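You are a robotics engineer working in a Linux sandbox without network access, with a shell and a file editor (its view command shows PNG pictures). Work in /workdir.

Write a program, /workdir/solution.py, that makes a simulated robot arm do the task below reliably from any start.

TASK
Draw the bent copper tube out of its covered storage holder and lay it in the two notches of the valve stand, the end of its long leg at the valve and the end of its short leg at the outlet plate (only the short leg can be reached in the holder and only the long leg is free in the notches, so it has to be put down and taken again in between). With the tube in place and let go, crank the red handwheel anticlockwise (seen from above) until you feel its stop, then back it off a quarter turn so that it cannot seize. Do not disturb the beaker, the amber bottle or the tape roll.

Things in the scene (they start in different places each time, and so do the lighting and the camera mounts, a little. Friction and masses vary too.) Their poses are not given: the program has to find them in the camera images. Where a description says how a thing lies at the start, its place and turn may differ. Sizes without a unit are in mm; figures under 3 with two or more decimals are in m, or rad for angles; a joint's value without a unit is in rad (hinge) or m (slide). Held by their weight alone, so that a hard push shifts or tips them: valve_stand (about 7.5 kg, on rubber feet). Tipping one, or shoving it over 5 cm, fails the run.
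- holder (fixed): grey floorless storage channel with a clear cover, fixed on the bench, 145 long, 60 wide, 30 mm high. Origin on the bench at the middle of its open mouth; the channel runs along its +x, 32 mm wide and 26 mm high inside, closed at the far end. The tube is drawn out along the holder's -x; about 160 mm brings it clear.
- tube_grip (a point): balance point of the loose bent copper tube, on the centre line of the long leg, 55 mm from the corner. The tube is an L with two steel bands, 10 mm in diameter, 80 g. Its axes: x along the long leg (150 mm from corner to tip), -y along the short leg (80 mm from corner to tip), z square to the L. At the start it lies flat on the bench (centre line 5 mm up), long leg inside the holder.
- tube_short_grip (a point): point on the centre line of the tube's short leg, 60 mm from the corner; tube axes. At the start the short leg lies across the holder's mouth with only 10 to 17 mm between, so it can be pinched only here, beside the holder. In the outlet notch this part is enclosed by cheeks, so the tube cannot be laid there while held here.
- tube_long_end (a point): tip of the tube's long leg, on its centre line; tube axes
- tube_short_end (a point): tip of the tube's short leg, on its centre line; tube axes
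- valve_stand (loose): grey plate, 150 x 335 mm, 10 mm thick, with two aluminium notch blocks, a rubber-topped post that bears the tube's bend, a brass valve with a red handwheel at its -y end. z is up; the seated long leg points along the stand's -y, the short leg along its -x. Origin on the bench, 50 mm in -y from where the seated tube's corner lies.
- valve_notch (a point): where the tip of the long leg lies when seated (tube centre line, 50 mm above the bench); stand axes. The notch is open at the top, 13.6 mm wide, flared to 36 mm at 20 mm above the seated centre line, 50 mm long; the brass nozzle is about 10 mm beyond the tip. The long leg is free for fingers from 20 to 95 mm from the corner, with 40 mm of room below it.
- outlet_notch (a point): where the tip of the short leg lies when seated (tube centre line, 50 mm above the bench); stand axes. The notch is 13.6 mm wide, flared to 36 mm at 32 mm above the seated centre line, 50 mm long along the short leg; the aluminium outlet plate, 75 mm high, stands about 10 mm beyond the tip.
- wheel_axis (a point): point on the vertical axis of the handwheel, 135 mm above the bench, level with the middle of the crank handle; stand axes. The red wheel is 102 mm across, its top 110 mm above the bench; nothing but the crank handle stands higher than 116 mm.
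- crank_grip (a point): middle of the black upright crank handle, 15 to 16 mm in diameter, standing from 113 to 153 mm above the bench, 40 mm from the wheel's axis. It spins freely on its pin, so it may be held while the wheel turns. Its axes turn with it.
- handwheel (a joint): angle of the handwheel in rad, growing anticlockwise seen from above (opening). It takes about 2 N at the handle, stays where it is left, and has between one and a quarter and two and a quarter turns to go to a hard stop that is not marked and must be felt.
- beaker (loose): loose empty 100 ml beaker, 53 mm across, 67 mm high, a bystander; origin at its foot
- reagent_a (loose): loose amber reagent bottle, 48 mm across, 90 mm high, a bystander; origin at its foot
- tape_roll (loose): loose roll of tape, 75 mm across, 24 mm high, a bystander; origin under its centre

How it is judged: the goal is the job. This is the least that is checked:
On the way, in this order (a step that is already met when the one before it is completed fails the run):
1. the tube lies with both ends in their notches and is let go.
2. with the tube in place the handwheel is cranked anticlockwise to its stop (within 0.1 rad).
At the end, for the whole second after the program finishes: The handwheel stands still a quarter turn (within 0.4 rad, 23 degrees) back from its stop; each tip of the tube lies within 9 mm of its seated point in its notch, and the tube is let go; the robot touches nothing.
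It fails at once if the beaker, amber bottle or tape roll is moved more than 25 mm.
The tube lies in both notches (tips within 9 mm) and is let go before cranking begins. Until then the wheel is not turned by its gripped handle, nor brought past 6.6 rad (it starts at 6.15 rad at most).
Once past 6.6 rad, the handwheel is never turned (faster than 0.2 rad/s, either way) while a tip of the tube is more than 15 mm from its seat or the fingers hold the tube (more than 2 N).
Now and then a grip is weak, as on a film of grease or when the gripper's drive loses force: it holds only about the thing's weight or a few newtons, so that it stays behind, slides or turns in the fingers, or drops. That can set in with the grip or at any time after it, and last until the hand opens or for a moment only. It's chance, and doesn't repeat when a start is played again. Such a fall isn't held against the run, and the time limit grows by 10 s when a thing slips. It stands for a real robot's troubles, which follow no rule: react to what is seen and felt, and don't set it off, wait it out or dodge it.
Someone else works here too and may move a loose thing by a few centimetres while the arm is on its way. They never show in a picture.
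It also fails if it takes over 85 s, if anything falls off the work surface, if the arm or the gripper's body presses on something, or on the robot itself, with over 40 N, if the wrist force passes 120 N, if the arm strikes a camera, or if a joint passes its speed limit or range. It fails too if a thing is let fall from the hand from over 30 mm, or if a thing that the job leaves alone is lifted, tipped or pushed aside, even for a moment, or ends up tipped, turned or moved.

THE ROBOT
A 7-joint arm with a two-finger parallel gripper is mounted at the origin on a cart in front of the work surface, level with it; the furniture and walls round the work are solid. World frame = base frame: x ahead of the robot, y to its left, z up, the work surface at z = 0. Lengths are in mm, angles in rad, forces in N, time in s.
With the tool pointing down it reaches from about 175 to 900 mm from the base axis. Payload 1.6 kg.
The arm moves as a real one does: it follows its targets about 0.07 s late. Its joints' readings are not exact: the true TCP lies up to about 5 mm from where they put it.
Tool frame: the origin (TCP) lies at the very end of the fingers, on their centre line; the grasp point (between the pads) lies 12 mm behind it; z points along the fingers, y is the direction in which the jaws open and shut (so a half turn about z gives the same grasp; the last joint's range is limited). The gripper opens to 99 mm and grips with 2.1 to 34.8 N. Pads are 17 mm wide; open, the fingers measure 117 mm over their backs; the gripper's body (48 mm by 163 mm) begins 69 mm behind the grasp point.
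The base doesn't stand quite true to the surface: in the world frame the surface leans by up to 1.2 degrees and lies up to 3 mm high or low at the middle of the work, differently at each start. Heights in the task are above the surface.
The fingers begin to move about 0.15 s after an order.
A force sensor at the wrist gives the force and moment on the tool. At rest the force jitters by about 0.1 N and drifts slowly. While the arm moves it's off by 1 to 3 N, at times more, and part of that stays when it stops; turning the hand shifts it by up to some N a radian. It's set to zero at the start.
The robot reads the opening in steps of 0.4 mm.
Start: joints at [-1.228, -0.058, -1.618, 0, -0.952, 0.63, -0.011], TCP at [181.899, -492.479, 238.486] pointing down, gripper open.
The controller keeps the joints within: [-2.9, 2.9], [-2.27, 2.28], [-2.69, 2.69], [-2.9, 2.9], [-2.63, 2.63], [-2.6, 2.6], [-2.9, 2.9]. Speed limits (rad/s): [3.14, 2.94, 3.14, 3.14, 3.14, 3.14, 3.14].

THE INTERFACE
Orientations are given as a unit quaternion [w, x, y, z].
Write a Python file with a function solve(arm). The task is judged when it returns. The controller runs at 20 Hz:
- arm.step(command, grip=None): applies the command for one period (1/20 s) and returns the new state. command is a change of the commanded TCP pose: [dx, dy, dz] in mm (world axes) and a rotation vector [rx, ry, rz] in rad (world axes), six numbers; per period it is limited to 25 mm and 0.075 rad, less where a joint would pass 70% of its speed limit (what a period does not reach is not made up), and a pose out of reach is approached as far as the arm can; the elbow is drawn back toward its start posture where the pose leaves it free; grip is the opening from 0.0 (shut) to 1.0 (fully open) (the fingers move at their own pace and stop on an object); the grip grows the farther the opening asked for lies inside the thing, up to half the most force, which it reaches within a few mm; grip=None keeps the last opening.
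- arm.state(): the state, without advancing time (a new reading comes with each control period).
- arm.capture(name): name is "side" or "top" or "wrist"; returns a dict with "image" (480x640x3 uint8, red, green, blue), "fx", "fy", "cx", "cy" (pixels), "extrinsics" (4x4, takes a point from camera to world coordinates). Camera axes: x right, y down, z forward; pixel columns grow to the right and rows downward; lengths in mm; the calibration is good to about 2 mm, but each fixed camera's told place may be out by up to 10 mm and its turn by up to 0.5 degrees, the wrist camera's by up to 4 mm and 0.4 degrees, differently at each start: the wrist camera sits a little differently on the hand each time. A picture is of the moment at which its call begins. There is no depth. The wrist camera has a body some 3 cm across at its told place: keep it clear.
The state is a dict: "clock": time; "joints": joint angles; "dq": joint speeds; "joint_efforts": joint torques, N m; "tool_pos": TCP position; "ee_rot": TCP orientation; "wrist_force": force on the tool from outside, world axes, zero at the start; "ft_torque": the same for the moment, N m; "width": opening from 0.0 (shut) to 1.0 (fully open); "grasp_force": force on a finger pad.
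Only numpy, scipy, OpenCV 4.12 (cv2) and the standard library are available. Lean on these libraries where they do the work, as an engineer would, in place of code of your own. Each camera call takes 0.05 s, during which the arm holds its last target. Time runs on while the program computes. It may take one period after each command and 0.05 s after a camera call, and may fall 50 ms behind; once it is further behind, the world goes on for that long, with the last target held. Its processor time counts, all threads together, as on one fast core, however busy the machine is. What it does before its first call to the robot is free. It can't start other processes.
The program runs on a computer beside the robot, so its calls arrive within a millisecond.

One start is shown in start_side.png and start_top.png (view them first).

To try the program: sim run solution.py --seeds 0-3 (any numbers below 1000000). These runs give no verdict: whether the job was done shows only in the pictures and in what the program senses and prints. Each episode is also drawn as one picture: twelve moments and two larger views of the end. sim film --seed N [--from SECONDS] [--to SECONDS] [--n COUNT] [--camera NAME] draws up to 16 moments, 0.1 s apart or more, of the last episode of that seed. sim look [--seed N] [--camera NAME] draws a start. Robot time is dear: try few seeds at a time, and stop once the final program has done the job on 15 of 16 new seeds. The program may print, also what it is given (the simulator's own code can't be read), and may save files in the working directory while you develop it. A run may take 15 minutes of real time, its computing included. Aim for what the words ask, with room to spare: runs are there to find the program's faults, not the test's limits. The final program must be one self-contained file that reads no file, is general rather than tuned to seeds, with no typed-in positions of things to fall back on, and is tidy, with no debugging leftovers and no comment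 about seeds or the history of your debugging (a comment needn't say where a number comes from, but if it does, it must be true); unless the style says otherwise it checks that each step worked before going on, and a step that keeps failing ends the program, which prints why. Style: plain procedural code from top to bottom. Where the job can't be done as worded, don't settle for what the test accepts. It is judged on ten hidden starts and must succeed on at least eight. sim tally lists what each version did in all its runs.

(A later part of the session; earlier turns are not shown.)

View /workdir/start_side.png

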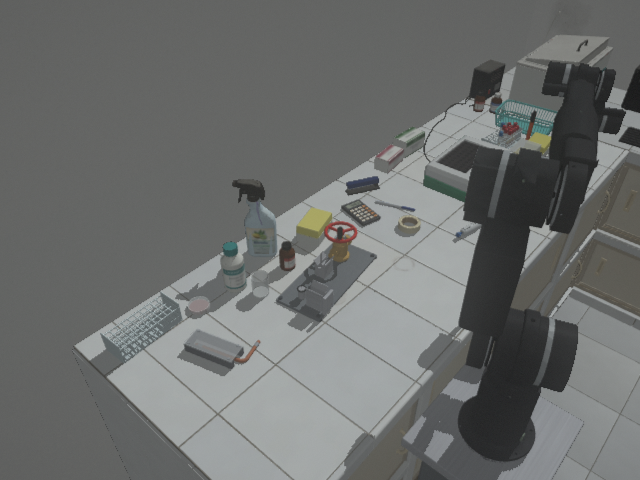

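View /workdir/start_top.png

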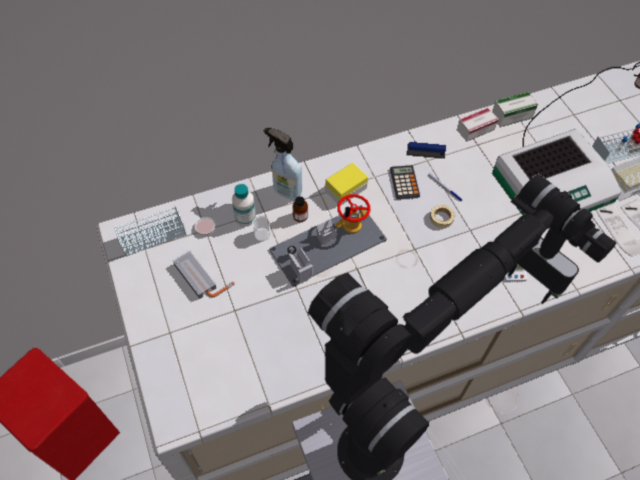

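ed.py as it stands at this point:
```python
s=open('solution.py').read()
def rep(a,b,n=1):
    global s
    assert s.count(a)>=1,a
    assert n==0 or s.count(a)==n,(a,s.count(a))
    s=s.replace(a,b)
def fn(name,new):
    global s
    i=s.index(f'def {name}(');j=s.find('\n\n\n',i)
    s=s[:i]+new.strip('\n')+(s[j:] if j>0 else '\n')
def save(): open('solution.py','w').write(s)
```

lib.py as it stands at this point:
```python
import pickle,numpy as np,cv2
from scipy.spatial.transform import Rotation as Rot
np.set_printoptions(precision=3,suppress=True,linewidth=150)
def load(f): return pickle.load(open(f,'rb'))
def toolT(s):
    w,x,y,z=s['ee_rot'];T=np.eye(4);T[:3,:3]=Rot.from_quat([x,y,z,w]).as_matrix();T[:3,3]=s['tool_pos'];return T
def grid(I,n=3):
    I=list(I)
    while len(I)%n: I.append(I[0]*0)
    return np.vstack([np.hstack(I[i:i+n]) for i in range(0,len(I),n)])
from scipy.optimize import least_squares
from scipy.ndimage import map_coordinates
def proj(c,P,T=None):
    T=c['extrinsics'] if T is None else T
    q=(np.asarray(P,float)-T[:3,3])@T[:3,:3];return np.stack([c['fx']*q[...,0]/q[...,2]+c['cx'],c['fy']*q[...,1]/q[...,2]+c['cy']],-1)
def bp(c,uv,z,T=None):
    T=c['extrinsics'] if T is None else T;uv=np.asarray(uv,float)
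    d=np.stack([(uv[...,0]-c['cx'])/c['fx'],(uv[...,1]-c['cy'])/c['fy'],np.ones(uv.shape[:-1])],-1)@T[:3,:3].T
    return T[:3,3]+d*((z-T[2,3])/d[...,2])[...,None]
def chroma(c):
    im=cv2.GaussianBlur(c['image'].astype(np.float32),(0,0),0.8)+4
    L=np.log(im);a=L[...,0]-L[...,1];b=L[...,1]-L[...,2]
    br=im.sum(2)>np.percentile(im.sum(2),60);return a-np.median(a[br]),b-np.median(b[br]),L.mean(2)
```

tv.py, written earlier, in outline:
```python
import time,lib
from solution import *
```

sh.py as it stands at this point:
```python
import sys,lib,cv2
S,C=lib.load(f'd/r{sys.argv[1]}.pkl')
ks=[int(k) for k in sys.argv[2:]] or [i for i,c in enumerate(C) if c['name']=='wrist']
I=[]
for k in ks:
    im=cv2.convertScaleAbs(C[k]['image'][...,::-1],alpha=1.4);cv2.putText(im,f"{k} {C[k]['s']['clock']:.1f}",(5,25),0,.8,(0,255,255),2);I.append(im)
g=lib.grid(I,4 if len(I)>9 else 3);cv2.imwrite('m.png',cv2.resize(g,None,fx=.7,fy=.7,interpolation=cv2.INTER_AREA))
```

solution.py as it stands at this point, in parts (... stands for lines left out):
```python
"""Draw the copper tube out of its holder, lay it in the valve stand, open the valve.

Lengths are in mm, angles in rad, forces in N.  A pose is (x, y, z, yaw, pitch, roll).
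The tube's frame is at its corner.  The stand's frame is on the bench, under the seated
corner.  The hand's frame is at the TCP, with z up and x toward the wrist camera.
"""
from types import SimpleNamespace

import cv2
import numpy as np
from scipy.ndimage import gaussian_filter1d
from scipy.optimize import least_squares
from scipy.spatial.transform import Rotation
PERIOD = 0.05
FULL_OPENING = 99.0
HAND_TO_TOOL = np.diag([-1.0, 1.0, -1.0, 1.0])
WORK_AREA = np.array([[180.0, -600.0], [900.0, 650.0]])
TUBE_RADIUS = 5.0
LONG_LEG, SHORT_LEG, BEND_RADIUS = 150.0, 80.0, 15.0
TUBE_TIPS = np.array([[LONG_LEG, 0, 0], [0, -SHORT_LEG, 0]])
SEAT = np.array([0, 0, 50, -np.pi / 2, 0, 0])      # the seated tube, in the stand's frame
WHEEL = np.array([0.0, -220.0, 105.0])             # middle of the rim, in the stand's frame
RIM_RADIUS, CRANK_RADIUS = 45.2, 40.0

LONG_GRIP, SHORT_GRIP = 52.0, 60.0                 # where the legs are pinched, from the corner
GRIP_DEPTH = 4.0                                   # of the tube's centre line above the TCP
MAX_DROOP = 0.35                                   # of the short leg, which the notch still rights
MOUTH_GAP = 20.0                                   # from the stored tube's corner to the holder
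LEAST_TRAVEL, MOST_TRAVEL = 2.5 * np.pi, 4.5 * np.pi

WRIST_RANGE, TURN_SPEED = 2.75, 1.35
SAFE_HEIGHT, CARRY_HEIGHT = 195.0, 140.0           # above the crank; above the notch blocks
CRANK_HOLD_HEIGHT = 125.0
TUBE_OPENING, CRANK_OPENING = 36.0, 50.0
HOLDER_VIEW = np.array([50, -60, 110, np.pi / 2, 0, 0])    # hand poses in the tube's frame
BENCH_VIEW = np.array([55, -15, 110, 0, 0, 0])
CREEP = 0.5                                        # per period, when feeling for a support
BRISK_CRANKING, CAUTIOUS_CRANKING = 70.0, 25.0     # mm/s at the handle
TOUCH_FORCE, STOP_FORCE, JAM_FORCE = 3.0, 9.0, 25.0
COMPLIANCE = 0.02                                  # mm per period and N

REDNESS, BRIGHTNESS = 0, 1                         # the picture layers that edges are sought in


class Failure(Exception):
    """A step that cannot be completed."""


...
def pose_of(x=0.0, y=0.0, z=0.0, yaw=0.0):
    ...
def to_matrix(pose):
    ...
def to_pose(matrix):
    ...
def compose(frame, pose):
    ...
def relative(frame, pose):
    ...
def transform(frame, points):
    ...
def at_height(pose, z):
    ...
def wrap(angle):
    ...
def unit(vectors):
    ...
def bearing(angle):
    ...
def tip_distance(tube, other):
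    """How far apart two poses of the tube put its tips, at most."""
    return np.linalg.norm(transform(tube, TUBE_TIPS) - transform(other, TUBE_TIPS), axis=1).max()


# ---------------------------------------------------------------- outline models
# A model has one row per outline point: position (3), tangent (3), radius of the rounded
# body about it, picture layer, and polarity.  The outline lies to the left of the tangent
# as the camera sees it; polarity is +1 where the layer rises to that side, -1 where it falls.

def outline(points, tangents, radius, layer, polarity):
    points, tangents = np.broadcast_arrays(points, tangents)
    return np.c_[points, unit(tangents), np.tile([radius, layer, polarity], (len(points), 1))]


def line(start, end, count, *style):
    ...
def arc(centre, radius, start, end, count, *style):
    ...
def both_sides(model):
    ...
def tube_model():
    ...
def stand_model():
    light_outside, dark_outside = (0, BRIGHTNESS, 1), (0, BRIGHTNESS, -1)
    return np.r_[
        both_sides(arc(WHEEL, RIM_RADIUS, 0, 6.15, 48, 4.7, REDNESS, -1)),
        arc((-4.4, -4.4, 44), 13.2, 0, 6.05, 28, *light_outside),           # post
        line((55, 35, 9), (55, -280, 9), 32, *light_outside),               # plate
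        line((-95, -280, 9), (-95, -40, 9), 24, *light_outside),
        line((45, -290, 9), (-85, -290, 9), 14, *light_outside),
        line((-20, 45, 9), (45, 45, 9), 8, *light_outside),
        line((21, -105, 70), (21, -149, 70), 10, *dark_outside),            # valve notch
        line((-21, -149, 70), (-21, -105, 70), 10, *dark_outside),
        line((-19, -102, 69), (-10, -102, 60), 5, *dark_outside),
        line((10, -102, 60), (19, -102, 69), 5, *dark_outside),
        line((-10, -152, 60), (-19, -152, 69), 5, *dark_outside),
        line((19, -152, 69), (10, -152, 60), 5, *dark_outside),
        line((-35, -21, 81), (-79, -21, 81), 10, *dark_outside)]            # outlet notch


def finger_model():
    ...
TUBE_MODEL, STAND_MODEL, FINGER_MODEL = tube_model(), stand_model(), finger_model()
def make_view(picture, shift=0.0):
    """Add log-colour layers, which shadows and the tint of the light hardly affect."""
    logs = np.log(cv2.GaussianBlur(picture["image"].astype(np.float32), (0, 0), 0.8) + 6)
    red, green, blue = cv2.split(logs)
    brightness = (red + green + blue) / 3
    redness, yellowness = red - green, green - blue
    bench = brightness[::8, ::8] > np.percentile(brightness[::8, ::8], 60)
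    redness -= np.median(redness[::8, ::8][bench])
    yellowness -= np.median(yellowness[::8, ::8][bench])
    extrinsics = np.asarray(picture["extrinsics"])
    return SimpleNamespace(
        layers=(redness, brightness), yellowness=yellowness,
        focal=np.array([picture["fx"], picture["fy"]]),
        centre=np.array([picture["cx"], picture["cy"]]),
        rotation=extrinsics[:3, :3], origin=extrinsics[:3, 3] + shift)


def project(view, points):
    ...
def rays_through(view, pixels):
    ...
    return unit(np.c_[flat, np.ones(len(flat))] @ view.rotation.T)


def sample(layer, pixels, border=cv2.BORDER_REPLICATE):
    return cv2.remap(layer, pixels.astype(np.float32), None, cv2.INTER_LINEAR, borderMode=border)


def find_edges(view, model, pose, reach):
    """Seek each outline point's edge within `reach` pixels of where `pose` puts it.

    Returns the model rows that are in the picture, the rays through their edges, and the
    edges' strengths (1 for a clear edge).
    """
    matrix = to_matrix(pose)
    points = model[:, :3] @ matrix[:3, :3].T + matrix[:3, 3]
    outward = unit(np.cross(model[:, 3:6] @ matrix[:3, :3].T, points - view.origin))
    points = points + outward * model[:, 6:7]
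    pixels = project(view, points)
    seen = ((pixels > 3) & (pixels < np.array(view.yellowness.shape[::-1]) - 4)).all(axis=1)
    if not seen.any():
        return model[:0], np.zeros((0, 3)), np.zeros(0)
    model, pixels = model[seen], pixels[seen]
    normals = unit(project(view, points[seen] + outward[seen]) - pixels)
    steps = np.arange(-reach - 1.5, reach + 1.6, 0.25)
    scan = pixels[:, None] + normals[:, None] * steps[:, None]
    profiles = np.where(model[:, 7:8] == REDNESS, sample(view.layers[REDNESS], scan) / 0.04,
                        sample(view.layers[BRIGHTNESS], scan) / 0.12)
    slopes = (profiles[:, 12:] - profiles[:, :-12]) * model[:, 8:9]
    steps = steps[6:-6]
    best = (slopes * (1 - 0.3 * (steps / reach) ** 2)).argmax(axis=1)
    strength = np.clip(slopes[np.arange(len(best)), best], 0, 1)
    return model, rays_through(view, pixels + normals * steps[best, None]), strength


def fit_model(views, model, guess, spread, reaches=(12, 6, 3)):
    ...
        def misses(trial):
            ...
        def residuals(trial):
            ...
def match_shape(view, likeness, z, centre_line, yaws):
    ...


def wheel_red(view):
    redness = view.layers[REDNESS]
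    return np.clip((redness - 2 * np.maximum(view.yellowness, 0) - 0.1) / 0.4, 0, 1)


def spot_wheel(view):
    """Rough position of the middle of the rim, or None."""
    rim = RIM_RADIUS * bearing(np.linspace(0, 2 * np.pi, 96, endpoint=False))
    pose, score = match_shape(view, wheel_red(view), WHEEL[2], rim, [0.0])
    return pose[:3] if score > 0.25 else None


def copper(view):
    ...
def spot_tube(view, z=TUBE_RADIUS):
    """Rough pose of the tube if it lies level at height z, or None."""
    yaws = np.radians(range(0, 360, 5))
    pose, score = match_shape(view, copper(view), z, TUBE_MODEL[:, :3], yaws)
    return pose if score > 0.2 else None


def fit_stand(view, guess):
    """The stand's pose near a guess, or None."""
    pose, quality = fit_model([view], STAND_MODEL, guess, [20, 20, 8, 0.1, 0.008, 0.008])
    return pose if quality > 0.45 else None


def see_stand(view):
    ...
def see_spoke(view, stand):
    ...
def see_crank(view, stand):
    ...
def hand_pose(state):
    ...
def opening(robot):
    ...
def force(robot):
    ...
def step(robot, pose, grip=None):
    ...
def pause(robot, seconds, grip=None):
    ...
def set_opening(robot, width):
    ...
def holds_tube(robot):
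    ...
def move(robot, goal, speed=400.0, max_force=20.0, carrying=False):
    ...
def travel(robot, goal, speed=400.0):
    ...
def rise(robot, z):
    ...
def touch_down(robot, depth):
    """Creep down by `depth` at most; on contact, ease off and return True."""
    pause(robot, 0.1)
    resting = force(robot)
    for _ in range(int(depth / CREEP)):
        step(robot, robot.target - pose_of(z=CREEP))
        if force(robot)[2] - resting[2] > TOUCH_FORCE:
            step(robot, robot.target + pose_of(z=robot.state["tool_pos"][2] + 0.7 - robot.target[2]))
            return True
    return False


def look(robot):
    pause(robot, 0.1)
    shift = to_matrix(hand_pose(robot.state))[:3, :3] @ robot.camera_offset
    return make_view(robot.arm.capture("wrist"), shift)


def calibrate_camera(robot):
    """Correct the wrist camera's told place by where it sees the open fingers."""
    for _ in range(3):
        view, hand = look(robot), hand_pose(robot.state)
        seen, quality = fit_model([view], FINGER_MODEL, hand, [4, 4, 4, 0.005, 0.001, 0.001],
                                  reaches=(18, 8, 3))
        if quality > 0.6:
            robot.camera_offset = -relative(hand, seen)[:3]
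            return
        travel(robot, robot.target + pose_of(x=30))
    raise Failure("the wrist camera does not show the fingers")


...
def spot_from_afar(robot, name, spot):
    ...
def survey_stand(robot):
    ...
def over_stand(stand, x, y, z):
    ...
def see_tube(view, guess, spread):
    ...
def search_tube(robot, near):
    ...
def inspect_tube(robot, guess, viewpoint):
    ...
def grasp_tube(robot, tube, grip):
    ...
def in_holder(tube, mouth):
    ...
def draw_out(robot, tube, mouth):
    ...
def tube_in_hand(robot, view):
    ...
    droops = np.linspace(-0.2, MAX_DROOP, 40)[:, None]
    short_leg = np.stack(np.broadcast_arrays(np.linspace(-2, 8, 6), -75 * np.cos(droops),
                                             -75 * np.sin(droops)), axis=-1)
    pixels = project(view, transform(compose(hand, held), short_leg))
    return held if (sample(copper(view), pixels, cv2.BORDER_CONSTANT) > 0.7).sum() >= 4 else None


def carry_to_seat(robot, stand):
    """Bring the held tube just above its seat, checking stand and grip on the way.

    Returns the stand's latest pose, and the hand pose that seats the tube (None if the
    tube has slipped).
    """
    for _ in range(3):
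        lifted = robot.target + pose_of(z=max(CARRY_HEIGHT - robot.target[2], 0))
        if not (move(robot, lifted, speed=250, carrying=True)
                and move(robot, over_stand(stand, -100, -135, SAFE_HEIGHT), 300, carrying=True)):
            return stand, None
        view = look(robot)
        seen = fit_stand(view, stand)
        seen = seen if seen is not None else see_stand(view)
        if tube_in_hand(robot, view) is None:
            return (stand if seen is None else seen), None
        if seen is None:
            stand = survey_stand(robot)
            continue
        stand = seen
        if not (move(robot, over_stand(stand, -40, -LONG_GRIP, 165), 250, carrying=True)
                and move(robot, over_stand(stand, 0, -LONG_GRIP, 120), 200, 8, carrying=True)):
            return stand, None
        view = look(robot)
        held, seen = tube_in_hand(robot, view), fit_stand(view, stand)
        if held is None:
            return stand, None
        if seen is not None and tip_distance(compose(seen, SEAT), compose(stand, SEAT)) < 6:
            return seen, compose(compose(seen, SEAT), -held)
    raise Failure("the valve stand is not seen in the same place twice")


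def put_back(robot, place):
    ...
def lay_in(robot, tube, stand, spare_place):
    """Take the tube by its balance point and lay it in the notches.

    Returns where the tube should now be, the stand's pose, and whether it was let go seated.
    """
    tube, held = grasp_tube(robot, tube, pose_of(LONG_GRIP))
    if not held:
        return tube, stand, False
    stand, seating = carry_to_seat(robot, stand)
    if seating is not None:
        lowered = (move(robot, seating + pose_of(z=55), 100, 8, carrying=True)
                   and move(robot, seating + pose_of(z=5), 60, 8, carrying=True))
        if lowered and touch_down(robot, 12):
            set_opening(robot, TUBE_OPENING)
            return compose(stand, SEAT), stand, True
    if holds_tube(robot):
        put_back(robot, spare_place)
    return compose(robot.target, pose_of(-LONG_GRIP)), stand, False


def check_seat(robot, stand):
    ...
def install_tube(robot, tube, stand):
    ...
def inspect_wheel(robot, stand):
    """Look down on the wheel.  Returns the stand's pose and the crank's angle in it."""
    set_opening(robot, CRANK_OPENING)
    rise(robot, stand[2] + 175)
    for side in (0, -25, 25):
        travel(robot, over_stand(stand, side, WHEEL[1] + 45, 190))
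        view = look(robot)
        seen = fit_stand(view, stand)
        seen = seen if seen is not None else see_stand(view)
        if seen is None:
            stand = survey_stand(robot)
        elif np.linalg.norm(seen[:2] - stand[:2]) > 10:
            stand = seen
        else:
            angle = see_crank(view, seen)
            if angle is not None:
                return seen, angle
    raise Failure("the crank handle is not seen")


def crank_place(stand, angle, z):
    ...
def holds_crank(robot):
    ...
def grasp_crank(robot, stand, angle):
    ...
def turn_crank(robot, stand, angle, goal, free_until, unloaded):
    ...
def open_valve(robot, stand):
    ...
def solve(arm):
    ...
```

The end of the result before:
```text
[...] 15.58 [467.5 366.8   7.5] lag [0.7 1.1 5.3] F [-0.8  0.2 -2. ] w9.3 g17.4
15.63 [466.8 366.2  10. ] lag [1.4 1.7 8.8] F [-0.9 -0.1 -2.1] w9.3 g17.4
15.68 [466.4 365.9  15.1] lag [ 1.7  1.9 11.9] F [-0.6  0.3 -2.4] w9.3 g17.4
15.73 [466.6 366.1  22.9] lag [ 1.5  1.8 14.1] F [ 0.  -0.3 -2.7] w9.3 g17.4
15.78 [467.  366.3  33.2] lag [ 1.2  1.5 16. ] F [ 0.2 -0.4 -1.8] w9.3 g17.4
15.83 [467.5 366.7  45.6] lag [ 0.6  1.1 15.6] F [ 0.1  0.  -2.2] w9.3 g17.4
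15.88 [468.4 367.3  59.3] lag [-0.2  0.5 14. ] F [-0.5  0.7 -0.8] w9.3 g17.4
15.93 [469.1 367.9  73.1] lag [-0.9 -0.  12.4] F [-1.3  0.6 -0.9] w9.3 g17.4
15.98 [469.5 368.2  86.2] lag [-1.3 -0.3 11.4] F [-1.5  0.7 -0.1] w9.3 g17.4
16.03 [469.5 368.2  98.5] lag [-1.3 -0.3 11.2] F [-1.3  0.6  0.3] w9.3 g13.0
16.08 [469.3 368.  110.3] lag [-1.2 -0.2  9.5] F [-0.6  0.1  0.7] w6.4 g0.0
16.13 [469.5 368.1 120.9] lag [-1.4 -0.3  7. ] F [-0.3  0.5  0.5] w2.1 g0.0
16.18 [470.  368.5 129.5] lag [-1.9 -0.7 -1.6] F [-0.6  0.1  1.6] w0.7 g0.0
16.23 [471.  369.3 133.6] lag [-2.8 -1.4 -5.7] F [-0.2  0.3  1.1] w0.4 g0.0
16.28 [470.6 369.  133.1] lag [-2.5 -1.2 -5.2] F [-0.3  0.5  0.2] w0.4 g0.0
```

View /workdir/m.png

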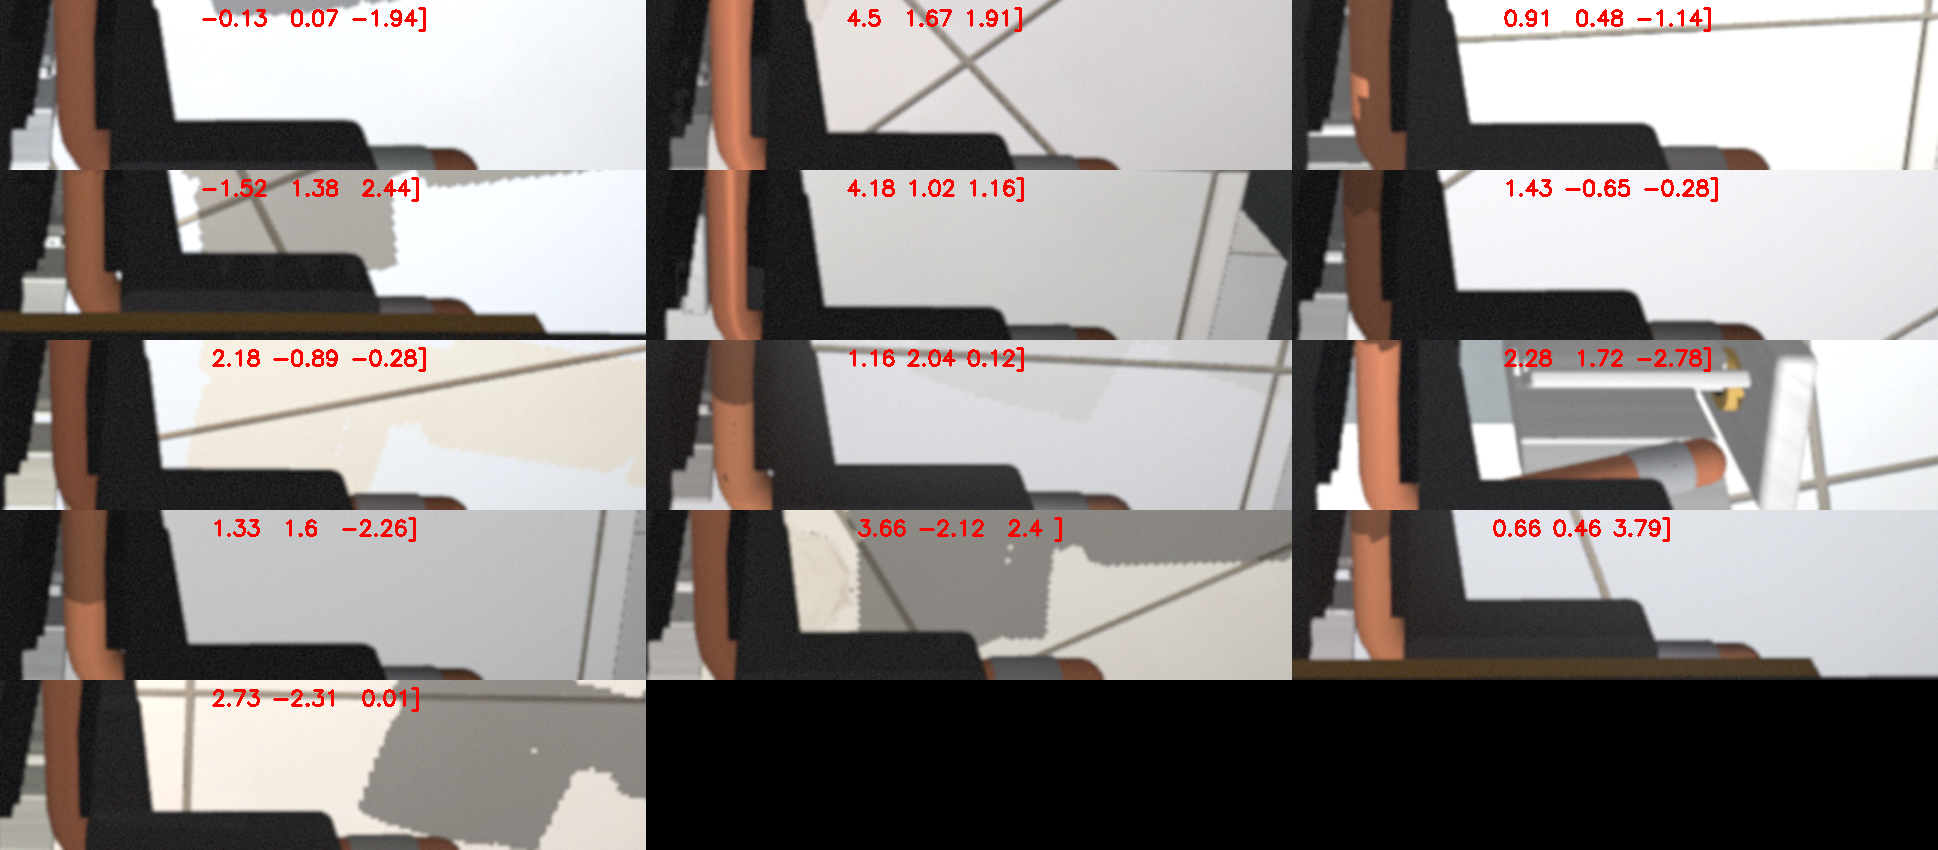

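```bash
cd /workdir; cat > e2.py <<'E'
from ed import *
rep('LONG_GRIP, SHORT_GRIP = 52.0','LONG_GRIP, SHORT_GRIP = 48.0')
rep('''        layers=(redness, brightness), yellowness=yellowness,
''','''        layers=(redness, brightness), yellowness=yellowness,
        hidden=np.zeros(redness.shape, np.uint8),
''')
rep('''def find_edges(''','''def hide_box(view, frame, xs, ys, zs):
    """Mark what a box, given by its extents in `frame`, covers in the picture."""
    corners = project(view, transform(frame, list(product(xs, ys, zs))))
    cv2.fillConvexPoly(view.hidden, cv2.convexHull(corners.astype(np.int32)), 1)


def find_edges(''')
rep('from types import','from itertools import product\nfrom types import')
rep('''    seen = ((pixels > 3) & (pixels < np.array(view.yellowness.shape[::-1]) - 4)).all(axis=1)
''','''    seen = ((pixels > 3) & (pixels < np.array(view.hidden.shape[::-1]) - 4)).all(axis=1)
    seen &= sample(view.hidden, pixels[None])[0] == 0
''')
rep('rows that are in the picture','rows that are in view')
fn('fit_stand','''
def fit_stand(view, guess, spread=STAND_SLID):
    """The stand's pose near a guess, or None."""
    pose, quality = fit_model([view], STAND_MODEL, guess, spread)
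    return pose if quality > 0.5 else None
''')
fn('see_stand','''
def see_stand(view, before=None):
    """The stand's pose from a view of its wheel and plate, or None.

    Its height and lean are kept from its pose `before`, if there is one.
    """
    stand = None if before is None else fit_stand(view, before)
    if stand is not None:
        return stand
    level = pose_of() if before is None else before * [0, 0, 1, 0, 1, 1]
    wheel = spot_wheel(view, level[2] + WHEEL[2])
    if wheel is None:
        return None
    guesses = [level + pose_of(yaw=yaw) for yaw in np.radians(range(0, 360, 3))]
    guesses = [guess + pose_of(*(wheel - transform(guess, WHEEL))[:2]) for guess in guesses]
    body = STAND_MODEL[STAND_MODEL[:, 7] == BRIGHTNESS]
    scores = [find_edges(view, body, guess, 7)[2].sum() for guess in guesses]
    spread = STAND_UNKNOWN if before is None else STAND_SLID
    fits = [fit_model([view], STAND_MODEL, guesses[index], spread)
            for index in np.argsort(scores)[-4:]]
    stand, quality = max(fits, key=lambda fit: fit[1])
    return stand if quality > 0.55 else None
''')
rep('def fit_stand(view, guess, spread=STAND_SLID)','def fit_stand(view, guess)')
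rep('''STAND_MODEL, guess, spread)
    return pose if''','''STAND_MODEL, guess, STAND_SLID)
    return pose if''')
rep('def spot_wheel(view)','def spot_wheel(view, z=WHEEL[2])')
rep('wheel_red(view), WHEEL[2], rim','wheel_red(view), z, rim')
rep('''REDNESS, BRIGHTNESS = 0, 1 ''','''STAND_UNKNOWN = (20, 20, 8, 0.1, 0.008, 0.008)     # uncertainties of a guessed pose
STAND_SLID = (20, 20, 0.3, 0.1, 0.0005, 0.0005)
REDNESS, BRIGHTNESS = 0, 1 ''')
fn('look','''
def look(robot):
    """A wrist view from the camera's corrected place, with the gripper marked as hiding it."""
    pause(robot, 0.1)
    hand = hand_pose(robot.state)
    view = make_view(robot.arm.capture("wrist"), to_matrix(hand)[:3, :3] @ robot.camera_offset)
    for side in (-1, 1):
        pad = side * opening(robot) / 2
        hide_box(view, hand, (-9, 10), (pad - side, pad + 9 * side), (-1, 75))
        hide_box(view, hand, (-12, 13), (pad, pad + 30 * side), (68, 80))
    return view
''')
rep('''        view, hand = look(robot), hand_pose(robot.state)
''','''        pause(robot, 0.1)
        view, hand = make_view(robot.arm.capture("wrist")), hand_pose(robot.state)
''')
fn('carry_to_seat','''
def look_past_tube(robot):
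    """A view with the held tube marked as hiding it, and the tube's pose in the hand."""
    view = look(robot)
    held = tube_in_hand(robot, view)
    hide_box(view, hand_pose(robot.state), (-LONG_GRIP, LONG_LEG - LONG_GRIP), (-7, 7), (2, 6))
    return view, held


def same_place(stand, other):
    return tip_distance(compose(stand, SEAT), compose(other, SEAT)) < 4


def carry_to_seat(robot, stand):
    """Bring the held tube just above its seat, checking the stand and the grip on the way.

    Returns the stand's latest pose, and the hand pose that seats the tube (None if the
    tube has slipped).
    """
    if not move(robot, at_height(robot.target, CARRY_HEIGHT), 250, carrying=True):
        return stand, None
    for attempt in range(4):
        if not move(robot, over_stand(stand, -80, -135, SAFE_HEIGHT), 300, carrying=True):
            return stand, None
        view, held = look_past_tube(robot)
        if held is None:
            return stand, None
        seen = see_stand(view, stand)
        if seen is None:
            stand = survey_stand(robot)
            continue
        stand, confirmed = seen, attempt > 0 and same_place(seen, stand)
        for z in (168, 110):
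            if not move(robot, over_stand(stand, 0, -LONG_GRIP, z), 200, 8, carrying=True):
                return stand, None
            view, held = look_past_tube(robot)
            if held is None:
                return stand, None
            seen = fit_stand(view, stand)
            if seen is not None and same_place(seen, stand):
                stand = seen
            elif not confirmed:
                break
        else:
            return stand, compose(compose(stand, SEAT), -held)
        rise(robot, stand[2] + 168)
    raise Failure("the valve stand is not seen in the same place twice")
''')
rep('''        view = look(robot)
        seen = fit_stand(view, stand)
        seen = seen if seen is not None else see_stand(view)
''','''        view = look(robot)
        seen = see_stand(view, stand)
''')
rep('elif np.linalg.norm(seen[:2] - stand[:2]) > 10:','elif not same_place(seen, stand):')
rep('"""Take the tube by its balance point and','"""Take the tube near its balance point and')
save()
E
python3 e2.py; cat > replay.py <<'E'
import lib,glob,sys,solution as Z
from solution import *
from tv import draw
np.set_printoptions(precision=2,suppress=True,linewidth=200)
fm=Z.fit_model;Q=[]
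def f2(*a,**k):
    r=fm(*a,**k);Q.append(round(float(r[1]),2));return r
Z.fit_model=f2
I=[]
for f in sorted(glob.glob('d/r*.pkl')):
    S,C=lib.load(f);L=open(f[:-3]+'txt').read().split('\n')
    off=np.array([l for l in L if 'calib' in l][0].split('[')[1].strip(']').split(),float)
    st=None;print(f)
    for k in sorted({int(l.split('pic')[1]) for l in L if 'n=252' in l}):
        c=C[k]
        class A:
            def capture(s,n): return c
            def step(s,*a): return c['s']
        r=SimpleNamespace(arm=A(),state=c['s'],target=hand_pose(c['s']),camera_offset=off)
        v=look_past_tube(r)[0] if opening(r)<12 else look(r)
        Q.clear();p=see_stand(v,st)
        print('  ',k,int(c['s']['tool_pos'][2]),int(opening(r)),None if p is None else (p if st is None else relative(st,p)),Q)
        if p is not None: st=p
        if f.endswith('66213.pkl') or f.endswith('67529.pkl'):
            im=draw(c,v,STAND_MODEL,st);im[v.hidden>0,2]=160;I.append(im)
cv2.imwrite('m.png',cv2.resize(lib.grid(I,4),None,fx=.7,fy=.7))
E
python3 replay.py; python3 - <<'E'
import lib,glob
for f in sorted(glob.glob('d/r*.pkl')):
    S,C=lib.load(f)
    print(f,[(round(S[i][0]['clock'],2),round(S[i][0]['grasp_force'],1),int(S[i][0]['tool_pos'][2])) for i in range(1,len(S)) if S[i-1][0]['grasp_force']>16 and S[i][0]['grasp_force']<16 and not any((S[j][2] or 0)>0 for j in range(i-5,i+1))])
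E
```

View /workdir/m.png

```text
d/r61848.pkl
   3 290 99 [550.39 -20.55  -1.24   5.92  -0.01  -0.  ] [0.47, 0.83, 0.83, 0.83]
   8 192 9 [-0.7  -1.38 -0.27  0.    0.    0.  ] [0.75]
   9 121 9 None [0.48]
   10 192 99 [ 0.03  0.57 -0.41 -0.   -0.    0.  ] [0.82]
   11 187 49 [ 1.01  0.33  0.19 -0.   -0.   -0.  ] [0.83]
   13 189 49 [-0.05  0.08  0.17 -0.   -0.   -0.  ] [0.78]
   14 194 99 [-0.89 -0.38 -0.38 -0.   -0.   -0.  ] [0.76]
d/r62421.pkl
   3 290 99 [ 639.47 -139.14   -4.95    5.57   -0.     -0.01] [0.9, 0.91, 0.9, 0.9]
   8 190 9 [-0.95  0.35  0.11 -0.    0.    0.  ] [0.79]
   9 122 9 [ 0.45  0.34 -0.17 -0.    0.    0.  ] [0.77]
   10 201 9 [-1.08 -0.5   0.05  0.    0.    0.  ] [0.82]
   11 125 9 [ 1.01  0.52 -0.11 -0.    0.    0.  ] [0.78]
   12 204 9 [-1.07 -0.49  0.03  0.    0.    0.  ] [0.78]
   13 126 9 [ 1.11  0.57 -0.11 -0.   -0.    0.  ] [0.81]
d/r63037.pkl
   3 290 99 [553.32  -9.94  -4.31  -0.05  -0.02   0.01] [0.46, 0.75, 0.75, 0.75]
   8 187 9 [-14.52  19.56   0.15   0.     0.    -0.  ] [0.25, 0.44, 0.68, 0.69, 0.68]
   9 115 9 [-0.87 -0.4  -0.41 -0.   -0.    0.  ] [0.96]
   10 188 99 [ 1.03  0.59 -0.33 -0.    0.   -0.  ] [0.83]
   11 182 49 [ 0.43  0.39  0.29  0.   -0.   -0.  ] [0.73]
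   13 184 49 [-0.06 -0.01  0.24  0.   -0.   -0.  ] [0.79]
   14 189 99 [-0.47 -0.52 -0.37 -0.    0.   -0.  ] [0.78]
d/r63932.pkl
   3 290 99 [651.91 -67.72  -3.67   5.83   0.01   0.01] [0.92, 0.92, 0.9, 0.91]
   8 190 9 [-0.73 -0.55 -0.12 -0.    0.    0.  ] [0.77]
   9 120 9 [-0.57 -0.39 -0.35 -0.    0.    0.  ] [0.6]
   10 197 9 [0.57 0.41 0.15 0.   0.   0.  ] [0.68]
   11 121 9 [-0.61 -0.39 -0.24 -0.    0.    0.  ] [0.6]
   12 199 9 [0.65 0.37 0.12 0.   0.   0.  ] [0.65]
   13 121 9 [-0.65 -0.37 -0.22 -0.    0.    0.  ] [0.6]
d/r64365.pkl
   3 290 99 [516.79  34.76  -0.62   6.33  -0.     0.01] [0.81, 0.8, 0.81, 0.81]
   8 192 9 [ 14.9  -10.92  -0.2   -0.     0.     0.  ] [0.13, 0.27, 0.8, 0.79, 0.8]
   9 118 9 None [0.4]
   10 192 99 [ 0.47  0.92 -0.41 -0.    0.    0.  ] [0.75]
   11 185 49 [ 1.01  0.23 -0.02  0.    0.   -0.  ] [0.79]
   13 187 49 [-0.06 -0.04 -0.04 -0.   -0.   -0.  ] [0.83]
   14 192 99 [-1.   -0.1  -0.24 -0.    0.    0.  ] [0.78]
d/r64437.pkl
   3 290 99 [510.34 -61.15  -0.82   5.62   0.01   0.02] [0.78, 0.8, 0.79, 0.78]
   11 191 9 [ 0.37 -0.28  0.05  0.    0.    0.  ] [0.78]
   12 120 9 [ 0.35 -0.8  -0.41 -0.   -0.    0.  ] [0.76]
   13 191 99 [ 0.02  1.13 -0.32  0.   -0.    0.  ] [0.72]
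   14 184 49 [ 0.34  0.3   0.57 -0.   -0.   -0.  ] [0.82]
   16 185 49 [ 0.04 -0.04  0.13 -0.   -0.   -0.  ] [0.83]
   17 192 99 [-0.4  -0.38 -0.39  0.   -0.    0.  ] [0.7]
d/r64949.pkl
   3 290 99 [567.92 -63.91  -2.25   6.05   0.01  -0.  ] [0.49, 0.85, 0.85, 0.85]
   8 194 9 [-0.75 -0.77 -0.23  0.    0.    0.  ] [0.82]
   9 118 9 None [0.07]
   10 194 9 [ 5.9  14.7  -0.14  0.    0.    0.  ] [0.27, 0.41, 0.75, 0.75, 0.76]
   11 119 9 [-0.3   0.2   0.05 -0.    0.    0.  ] [0.96]
   12 192 99 [ 0.19  0.51 -0.14  0.    0.    0.  ] [0.76]
   13 186 49 [ 0.99  0.47  0.36 -0.    0.   -0.  ] [0.8]
   15 188 49 [-0.19 -0.09  0.07  0.    0.   -0.  ] [0.83]
   16 193 99 [-0.99 -0.37 -0.3   0.    0.    0.  ] [0.79]
d/r66213.pkl
   3 290 99 [542.05  10.07  -2.65   0.04   0.01  -0.01] [0.86, 0.86, 0.84, 0.85]
   8 194 9 [-1.07 -0.3  -0.29  0.    0.    0.  ] [0.8]
   9 122 9 None [0.3]
   10 201 9 [-19.65  -9.89  -0.04   0.     0.    -0.  ] [0.09, 0.42, 0.83, 0.83, 0.83]
   11 118 9 [ 0.03  0.18 -0.14 -0.    0.    0.  ] [0.64]
   12 196 9 [ 0.36 -0.15 -0.16  0.    0.    0.  ] [0.8]
   13 122 9 [-0.34  0.2  -0.03 -0.    0.    0.  ] [0.68]
d/r66576.pkl
   3 290 99 [636.88 -89.81  -0.66   6.06  -0.     0.02] [0.85, 0.85, 0.85, 0.85]
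   8 197 9 [-0.2  -1.2  -0.42  0.    0.   -0.  ] [0.87]
   9 102 9 [-0.86 -0.86 -0.39 -0.    0.    0.  ] [0.98]
   10 196 99 [ 1.    1.04 -0.51 -0.    0.    0.  ] [0.74]
   11 184 49 [ 0.41  0.24  0.39  0.    0.   -0.  ] [0.84]
   12 186 49 [ 0.14 -0.09  0.17 -0.   -0.   -0.  ] [0.81]
   13 197 99 [-0.44 -0.33 -0.61 -0.    0.   -0.  ] [0.79]
d/r66952.pkl
   3 290 99 [525.39  62.61   3.07  -0.04   0.01   0.01] [0.85, 0.84, 0.84, 0.84]
   8 198 9 [-0.79 -0.93 -0.38  0.    0.    0.  ] [0.78]
   9 126 9 [-0.31 -0.51 -0.64 -0.   -0.    0.  ] [0.72]
   10 203 9 [ 0.61  0.79 -0.06  0.    0.    0.  ] [0.78]
   11 126 9 [-0.51 -0.56 -0.35 -0.   -0.    0.  ] [0.72]
   12 204 9 [0.67 0.65 0.06 0.   0.   0.  ] [0.81]
   13 126 9 [-0.65 -0.76 -0.28 -0.   -0.    0.  ] [0.76]
   14 196 99 [ 0.48  0.65  0.06 -0.    0.    0.  ] [0.76]
   15 190 49 [ 0.54  0.24  0.64  0.   -0.   -0.  ] [0.83]
   17 192 49 [ 0.05 -0.03  0.27 -0.   -0.   -0.  ] [0.84]
   18 197 99 [-0.72 -0.33 -0.35  0.    0.    0.  ] [0.79]
d/r67529.pkl
   3 290 99 [ 633.69 -167.43   -1.33    5.77    0.01    0.  ] [0.85, 0.85, 0.85, 0.85]
   8 194 9 [-0.62 -1.15 -0.43  0.    0.   -0.  ] [0.82]
   9 118 9 [-0.38 -0.36 -0.17 -0.    0.    0.  ] [1.0]
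   10 192 99 [ 0.67  0.71 -0.24 -0.    0.   -0.  ] [0.88]
   11 187 49 [ 0.51  0.13  0.27  0.    0.   -0.  ] [0.83]
   13 188 49 [ 0.01  0.01  0.2  -0.   -0.   -0.  ] [0.8]
   14 194 99 [-0.62 -0.34 -0.36  0.    0.   -0.  ] [0.84]
d/r68302.pkl
   3 290 99 [674.54 -22.02   0.01   5.93   0.01  -0.01] [0.45, 0.46, 0.85, 0.85]
   8 197 9 [-0.07 -0.58 -0.31 -0.    0.   -0.  ] [0.76]
   9 123 9 [-0.   -0.71 -0.5  -0.   -0.    0.  ] [0.92]
   10 194 99 [ 0.23  0.82 -0.04  0.    0.    0.  ] [0.72]
   11 189 49 [ 0.35  0.25  0.39  0.    0.   -0.  ] [0.77]
   13 191 49 [ 0.06  0.    0.03 -0.   -0.   -0.  ] [0.7]
   14 195 99 [-0.39 -0.35 -0.34  0.   -0.    0.  ] [0.75]
d/r68832.pkl
   3 290 99 [646.59  11.34  -2.88   6.29   0.02   0.  ] [0.82, 0.82, 0.82, 0.82]
   8 193 9 [-0.36 -0.69 -0.18  0.    0.    0.  ] [0.67]
   9 117 9 [-0.49 -0.42 -0.17 -0.    0.    0.  ] [0.96]
   10 191 99 [ 0.7   0.69 -0.19 -0.    0.   -0.  ] [0.76]
   11 185 49 [ 0.45  0.14  0.39  0.    0.   -0.  ] [0.71]
   13 187 49 [ 0.07  0.07  0.07 -0.   -0.   -0.  ] [0.78]
   14 192 99 [-0.68 -0.38 -0.28  0.    0.   -0.  ] [0.76]
d/r61848.pkl []
d/r62421.pkl []
d/r63037.pkl []
d/r63932.pkl []
d/r64365.pkl []
d/r64437.pkl [(16.03, 13.0, 98)]
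d/r64949.pkl [(9.49, 13.0, 3)]
d/r66213.pkl []
d/r66576.pkl [(14.82, 13.7, 98)]
d/r66952.pkl []
d/r67529.pkl []
d/r68302.pkl []
d/r68832.pkl []
```

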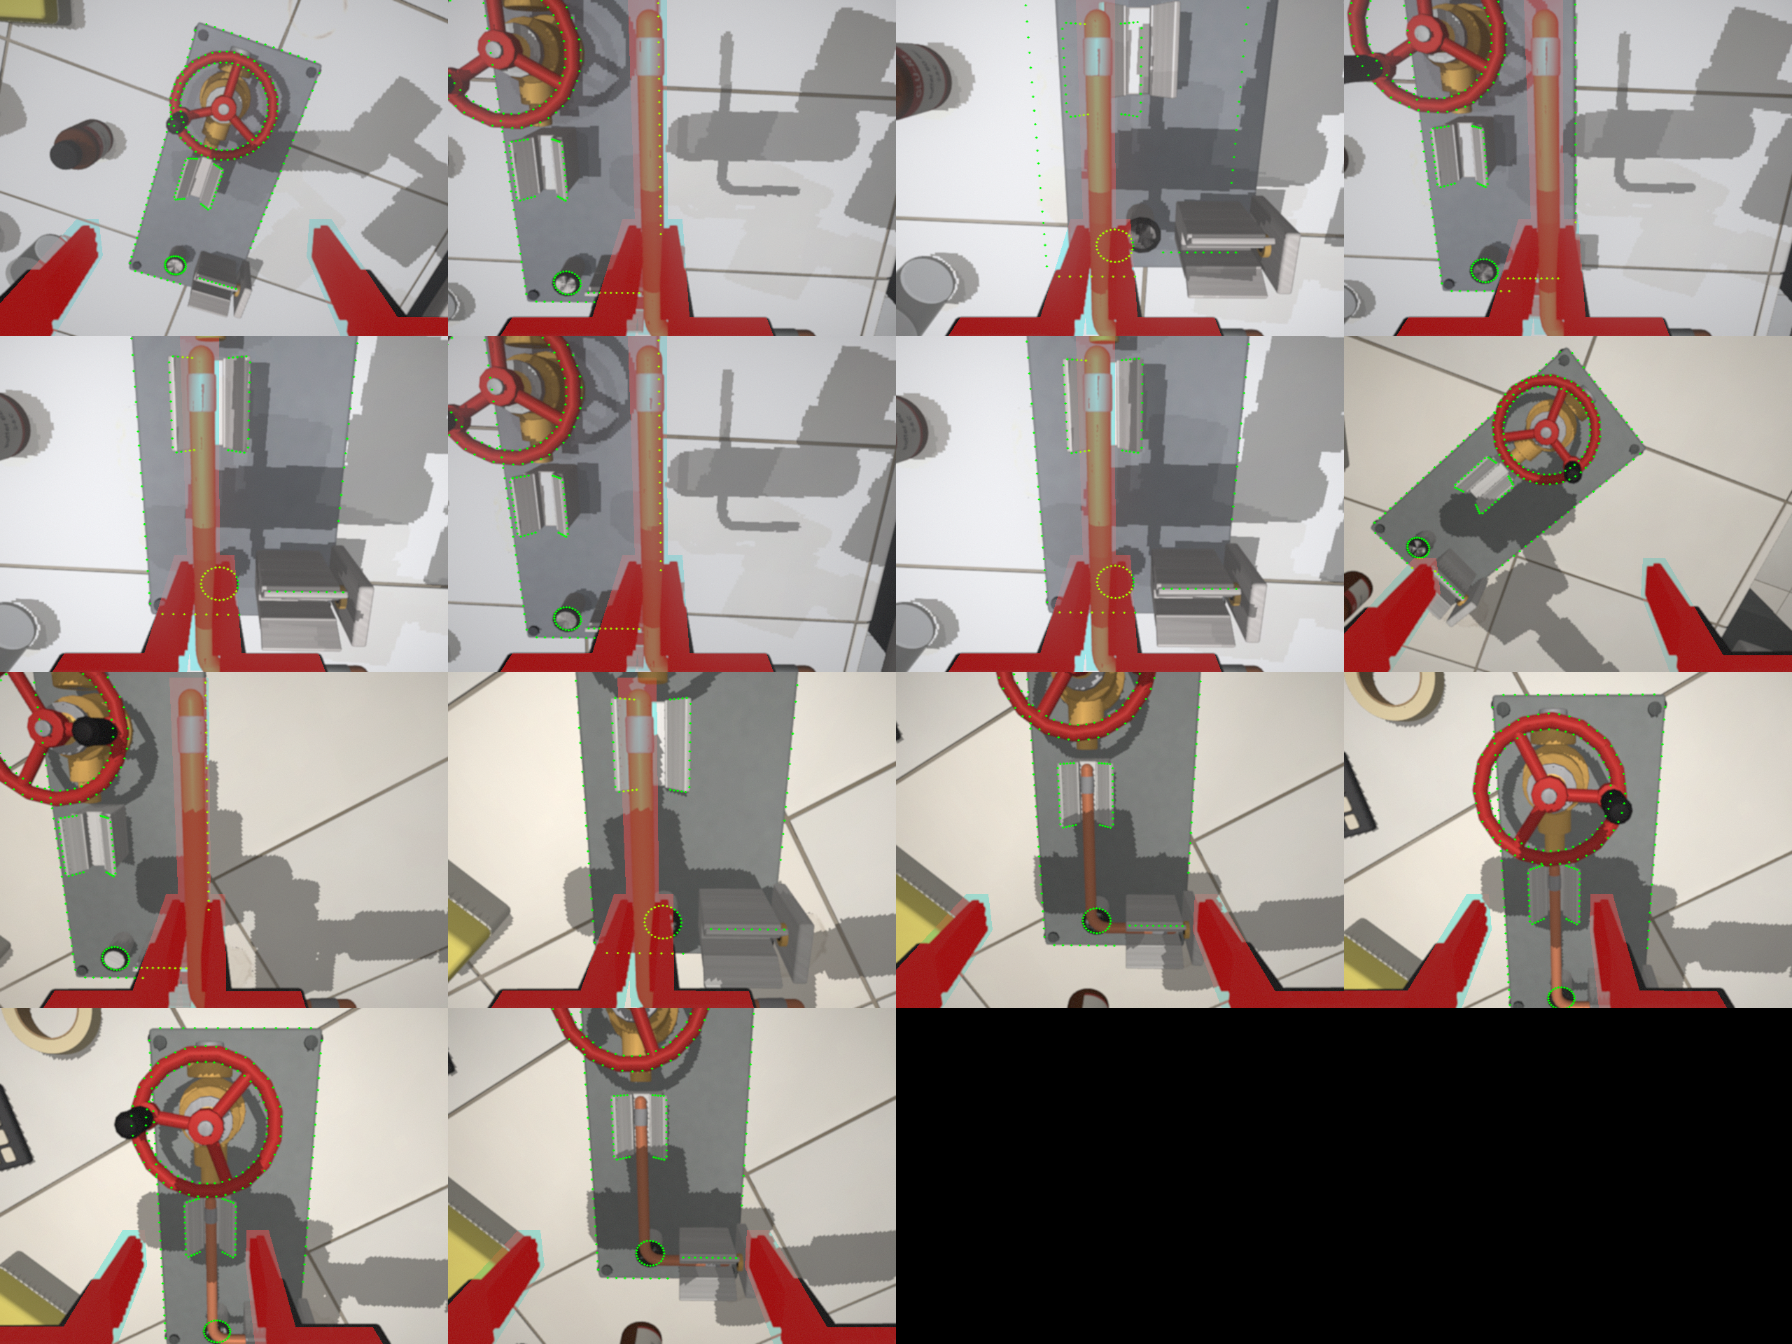

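```bash
cd /workdir; cat > e3.py <<'E'
from ed import *
rep('''    slopes = (profiles[:, 12:] - profiles[:, :-12]) * model[:, 8:9]
''','''    slopes = profiles[:, 12:] - profiles[:, :-12]
    slopes = np.where(model[:, 8:9] == 0, np.abs(slopes), slopes * model[:, 8:9])
''')
rep('''polarity is +1 where the layer rises to that side, -1 where it falls.''','''polarity is +1 where the layer rises to that side, -1 where it falls,
# and 0 where that depends on the light.''')
rep('light_outside, dark_outside = (0, BRIGHTNESS, 1), (0, BRIGHTNESS, -1)','light_outside, dark_outside, either = [(0, BRIGHTNESS, sign) for sign in (1, -1, 0)]')
rep('5, *dark_outside)','5, *either)',4)
save()
E
python3 e3.py; python3 replay.py | awk '$2<130 || /None/'; python3 sh.py 64365 9 9 9
```

```text
d/r61848.pkl
   9 121 9 None [0.48]
d/r62421.pkl
   9 122 9 [ 0.51  0.03 -0.12 -0.    0.    0.  ] [0.88]
   11 125 9 [ 1.06  0.12 -0.04 -0.    0.    0.  ] [0.89]
   13 126 9 [ 1.19  0.17 -0.01 -0.    0.    0.  ] [0.88]
d/r63037.pkl
   9 115 9 [-0.93 -0.5  -0.37 -0.   -0.    0.  ] [0.96]
d/r63932.pkl
   9 120 9 [-0.58 -0.4  -0.32 -0.    0.    0.  ] [0.6]
   11 121 9 [-0.65 -0.42 -0.23 -0.    0.    0.  ] [0.6]
   13 121 9 [-0.66 -0.38 -0.19 -0.    0.    0.  ] [0.6]
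d/r64365.pkl
   9 118 9 [ 0.24  0.73 -0.43 -0.    0.    0.  ] [0.76]
d/r64437.pkl
   12 120 9 [ 0.38 -0.75 -0.44 -0.   -0.    0.  ] [0.76]
d/r64949.pkl
   9 118 9 None [0.11]
   11 119 9 [-0.25  0.19  0.05 -0.    0.    0.  ] [0.96]
d/r66213.pkl
   9 122 9 None [0.23]
   11 118 9 [ 0.01  0.1  -0.09 -0.    0.    0.  ] [0.92]
   13 122 9 [-0.3   0.17 -0.03 -0.    0.    0.  ] [0.96]
d/r66576.pkl
   9 102 9 [-0.85 -0.85 -0.39 -0.    0.    0.  ] [0.98]
d/r66952.pkl
   9 126 9 [-0.34 -0.52 -0.61 -0.   -0.    0.  ] [0.96]
   11 126 9 [-0.54 -0.58 -0.35 -0.   -0.    0.  ] [1.0]
   13 126 9 [-0.69 -0.6  -0.27 -0.   -0.    0.  ] [0.98]
d/r67529.pkl
   9 118 9 [-0.36 -0.34 -0.17 -0.    0.    0.  ] [1.0]
d/r68302.pkl
   9 123 9 [-0.01 -0.66 -0.5  -0.   -0.    0.  ] [0.96]
d/r68832.pkl
   9 117 9 [-0.46 -0.4  -0.18 -0.    0.    0.  ] [0.98]
```

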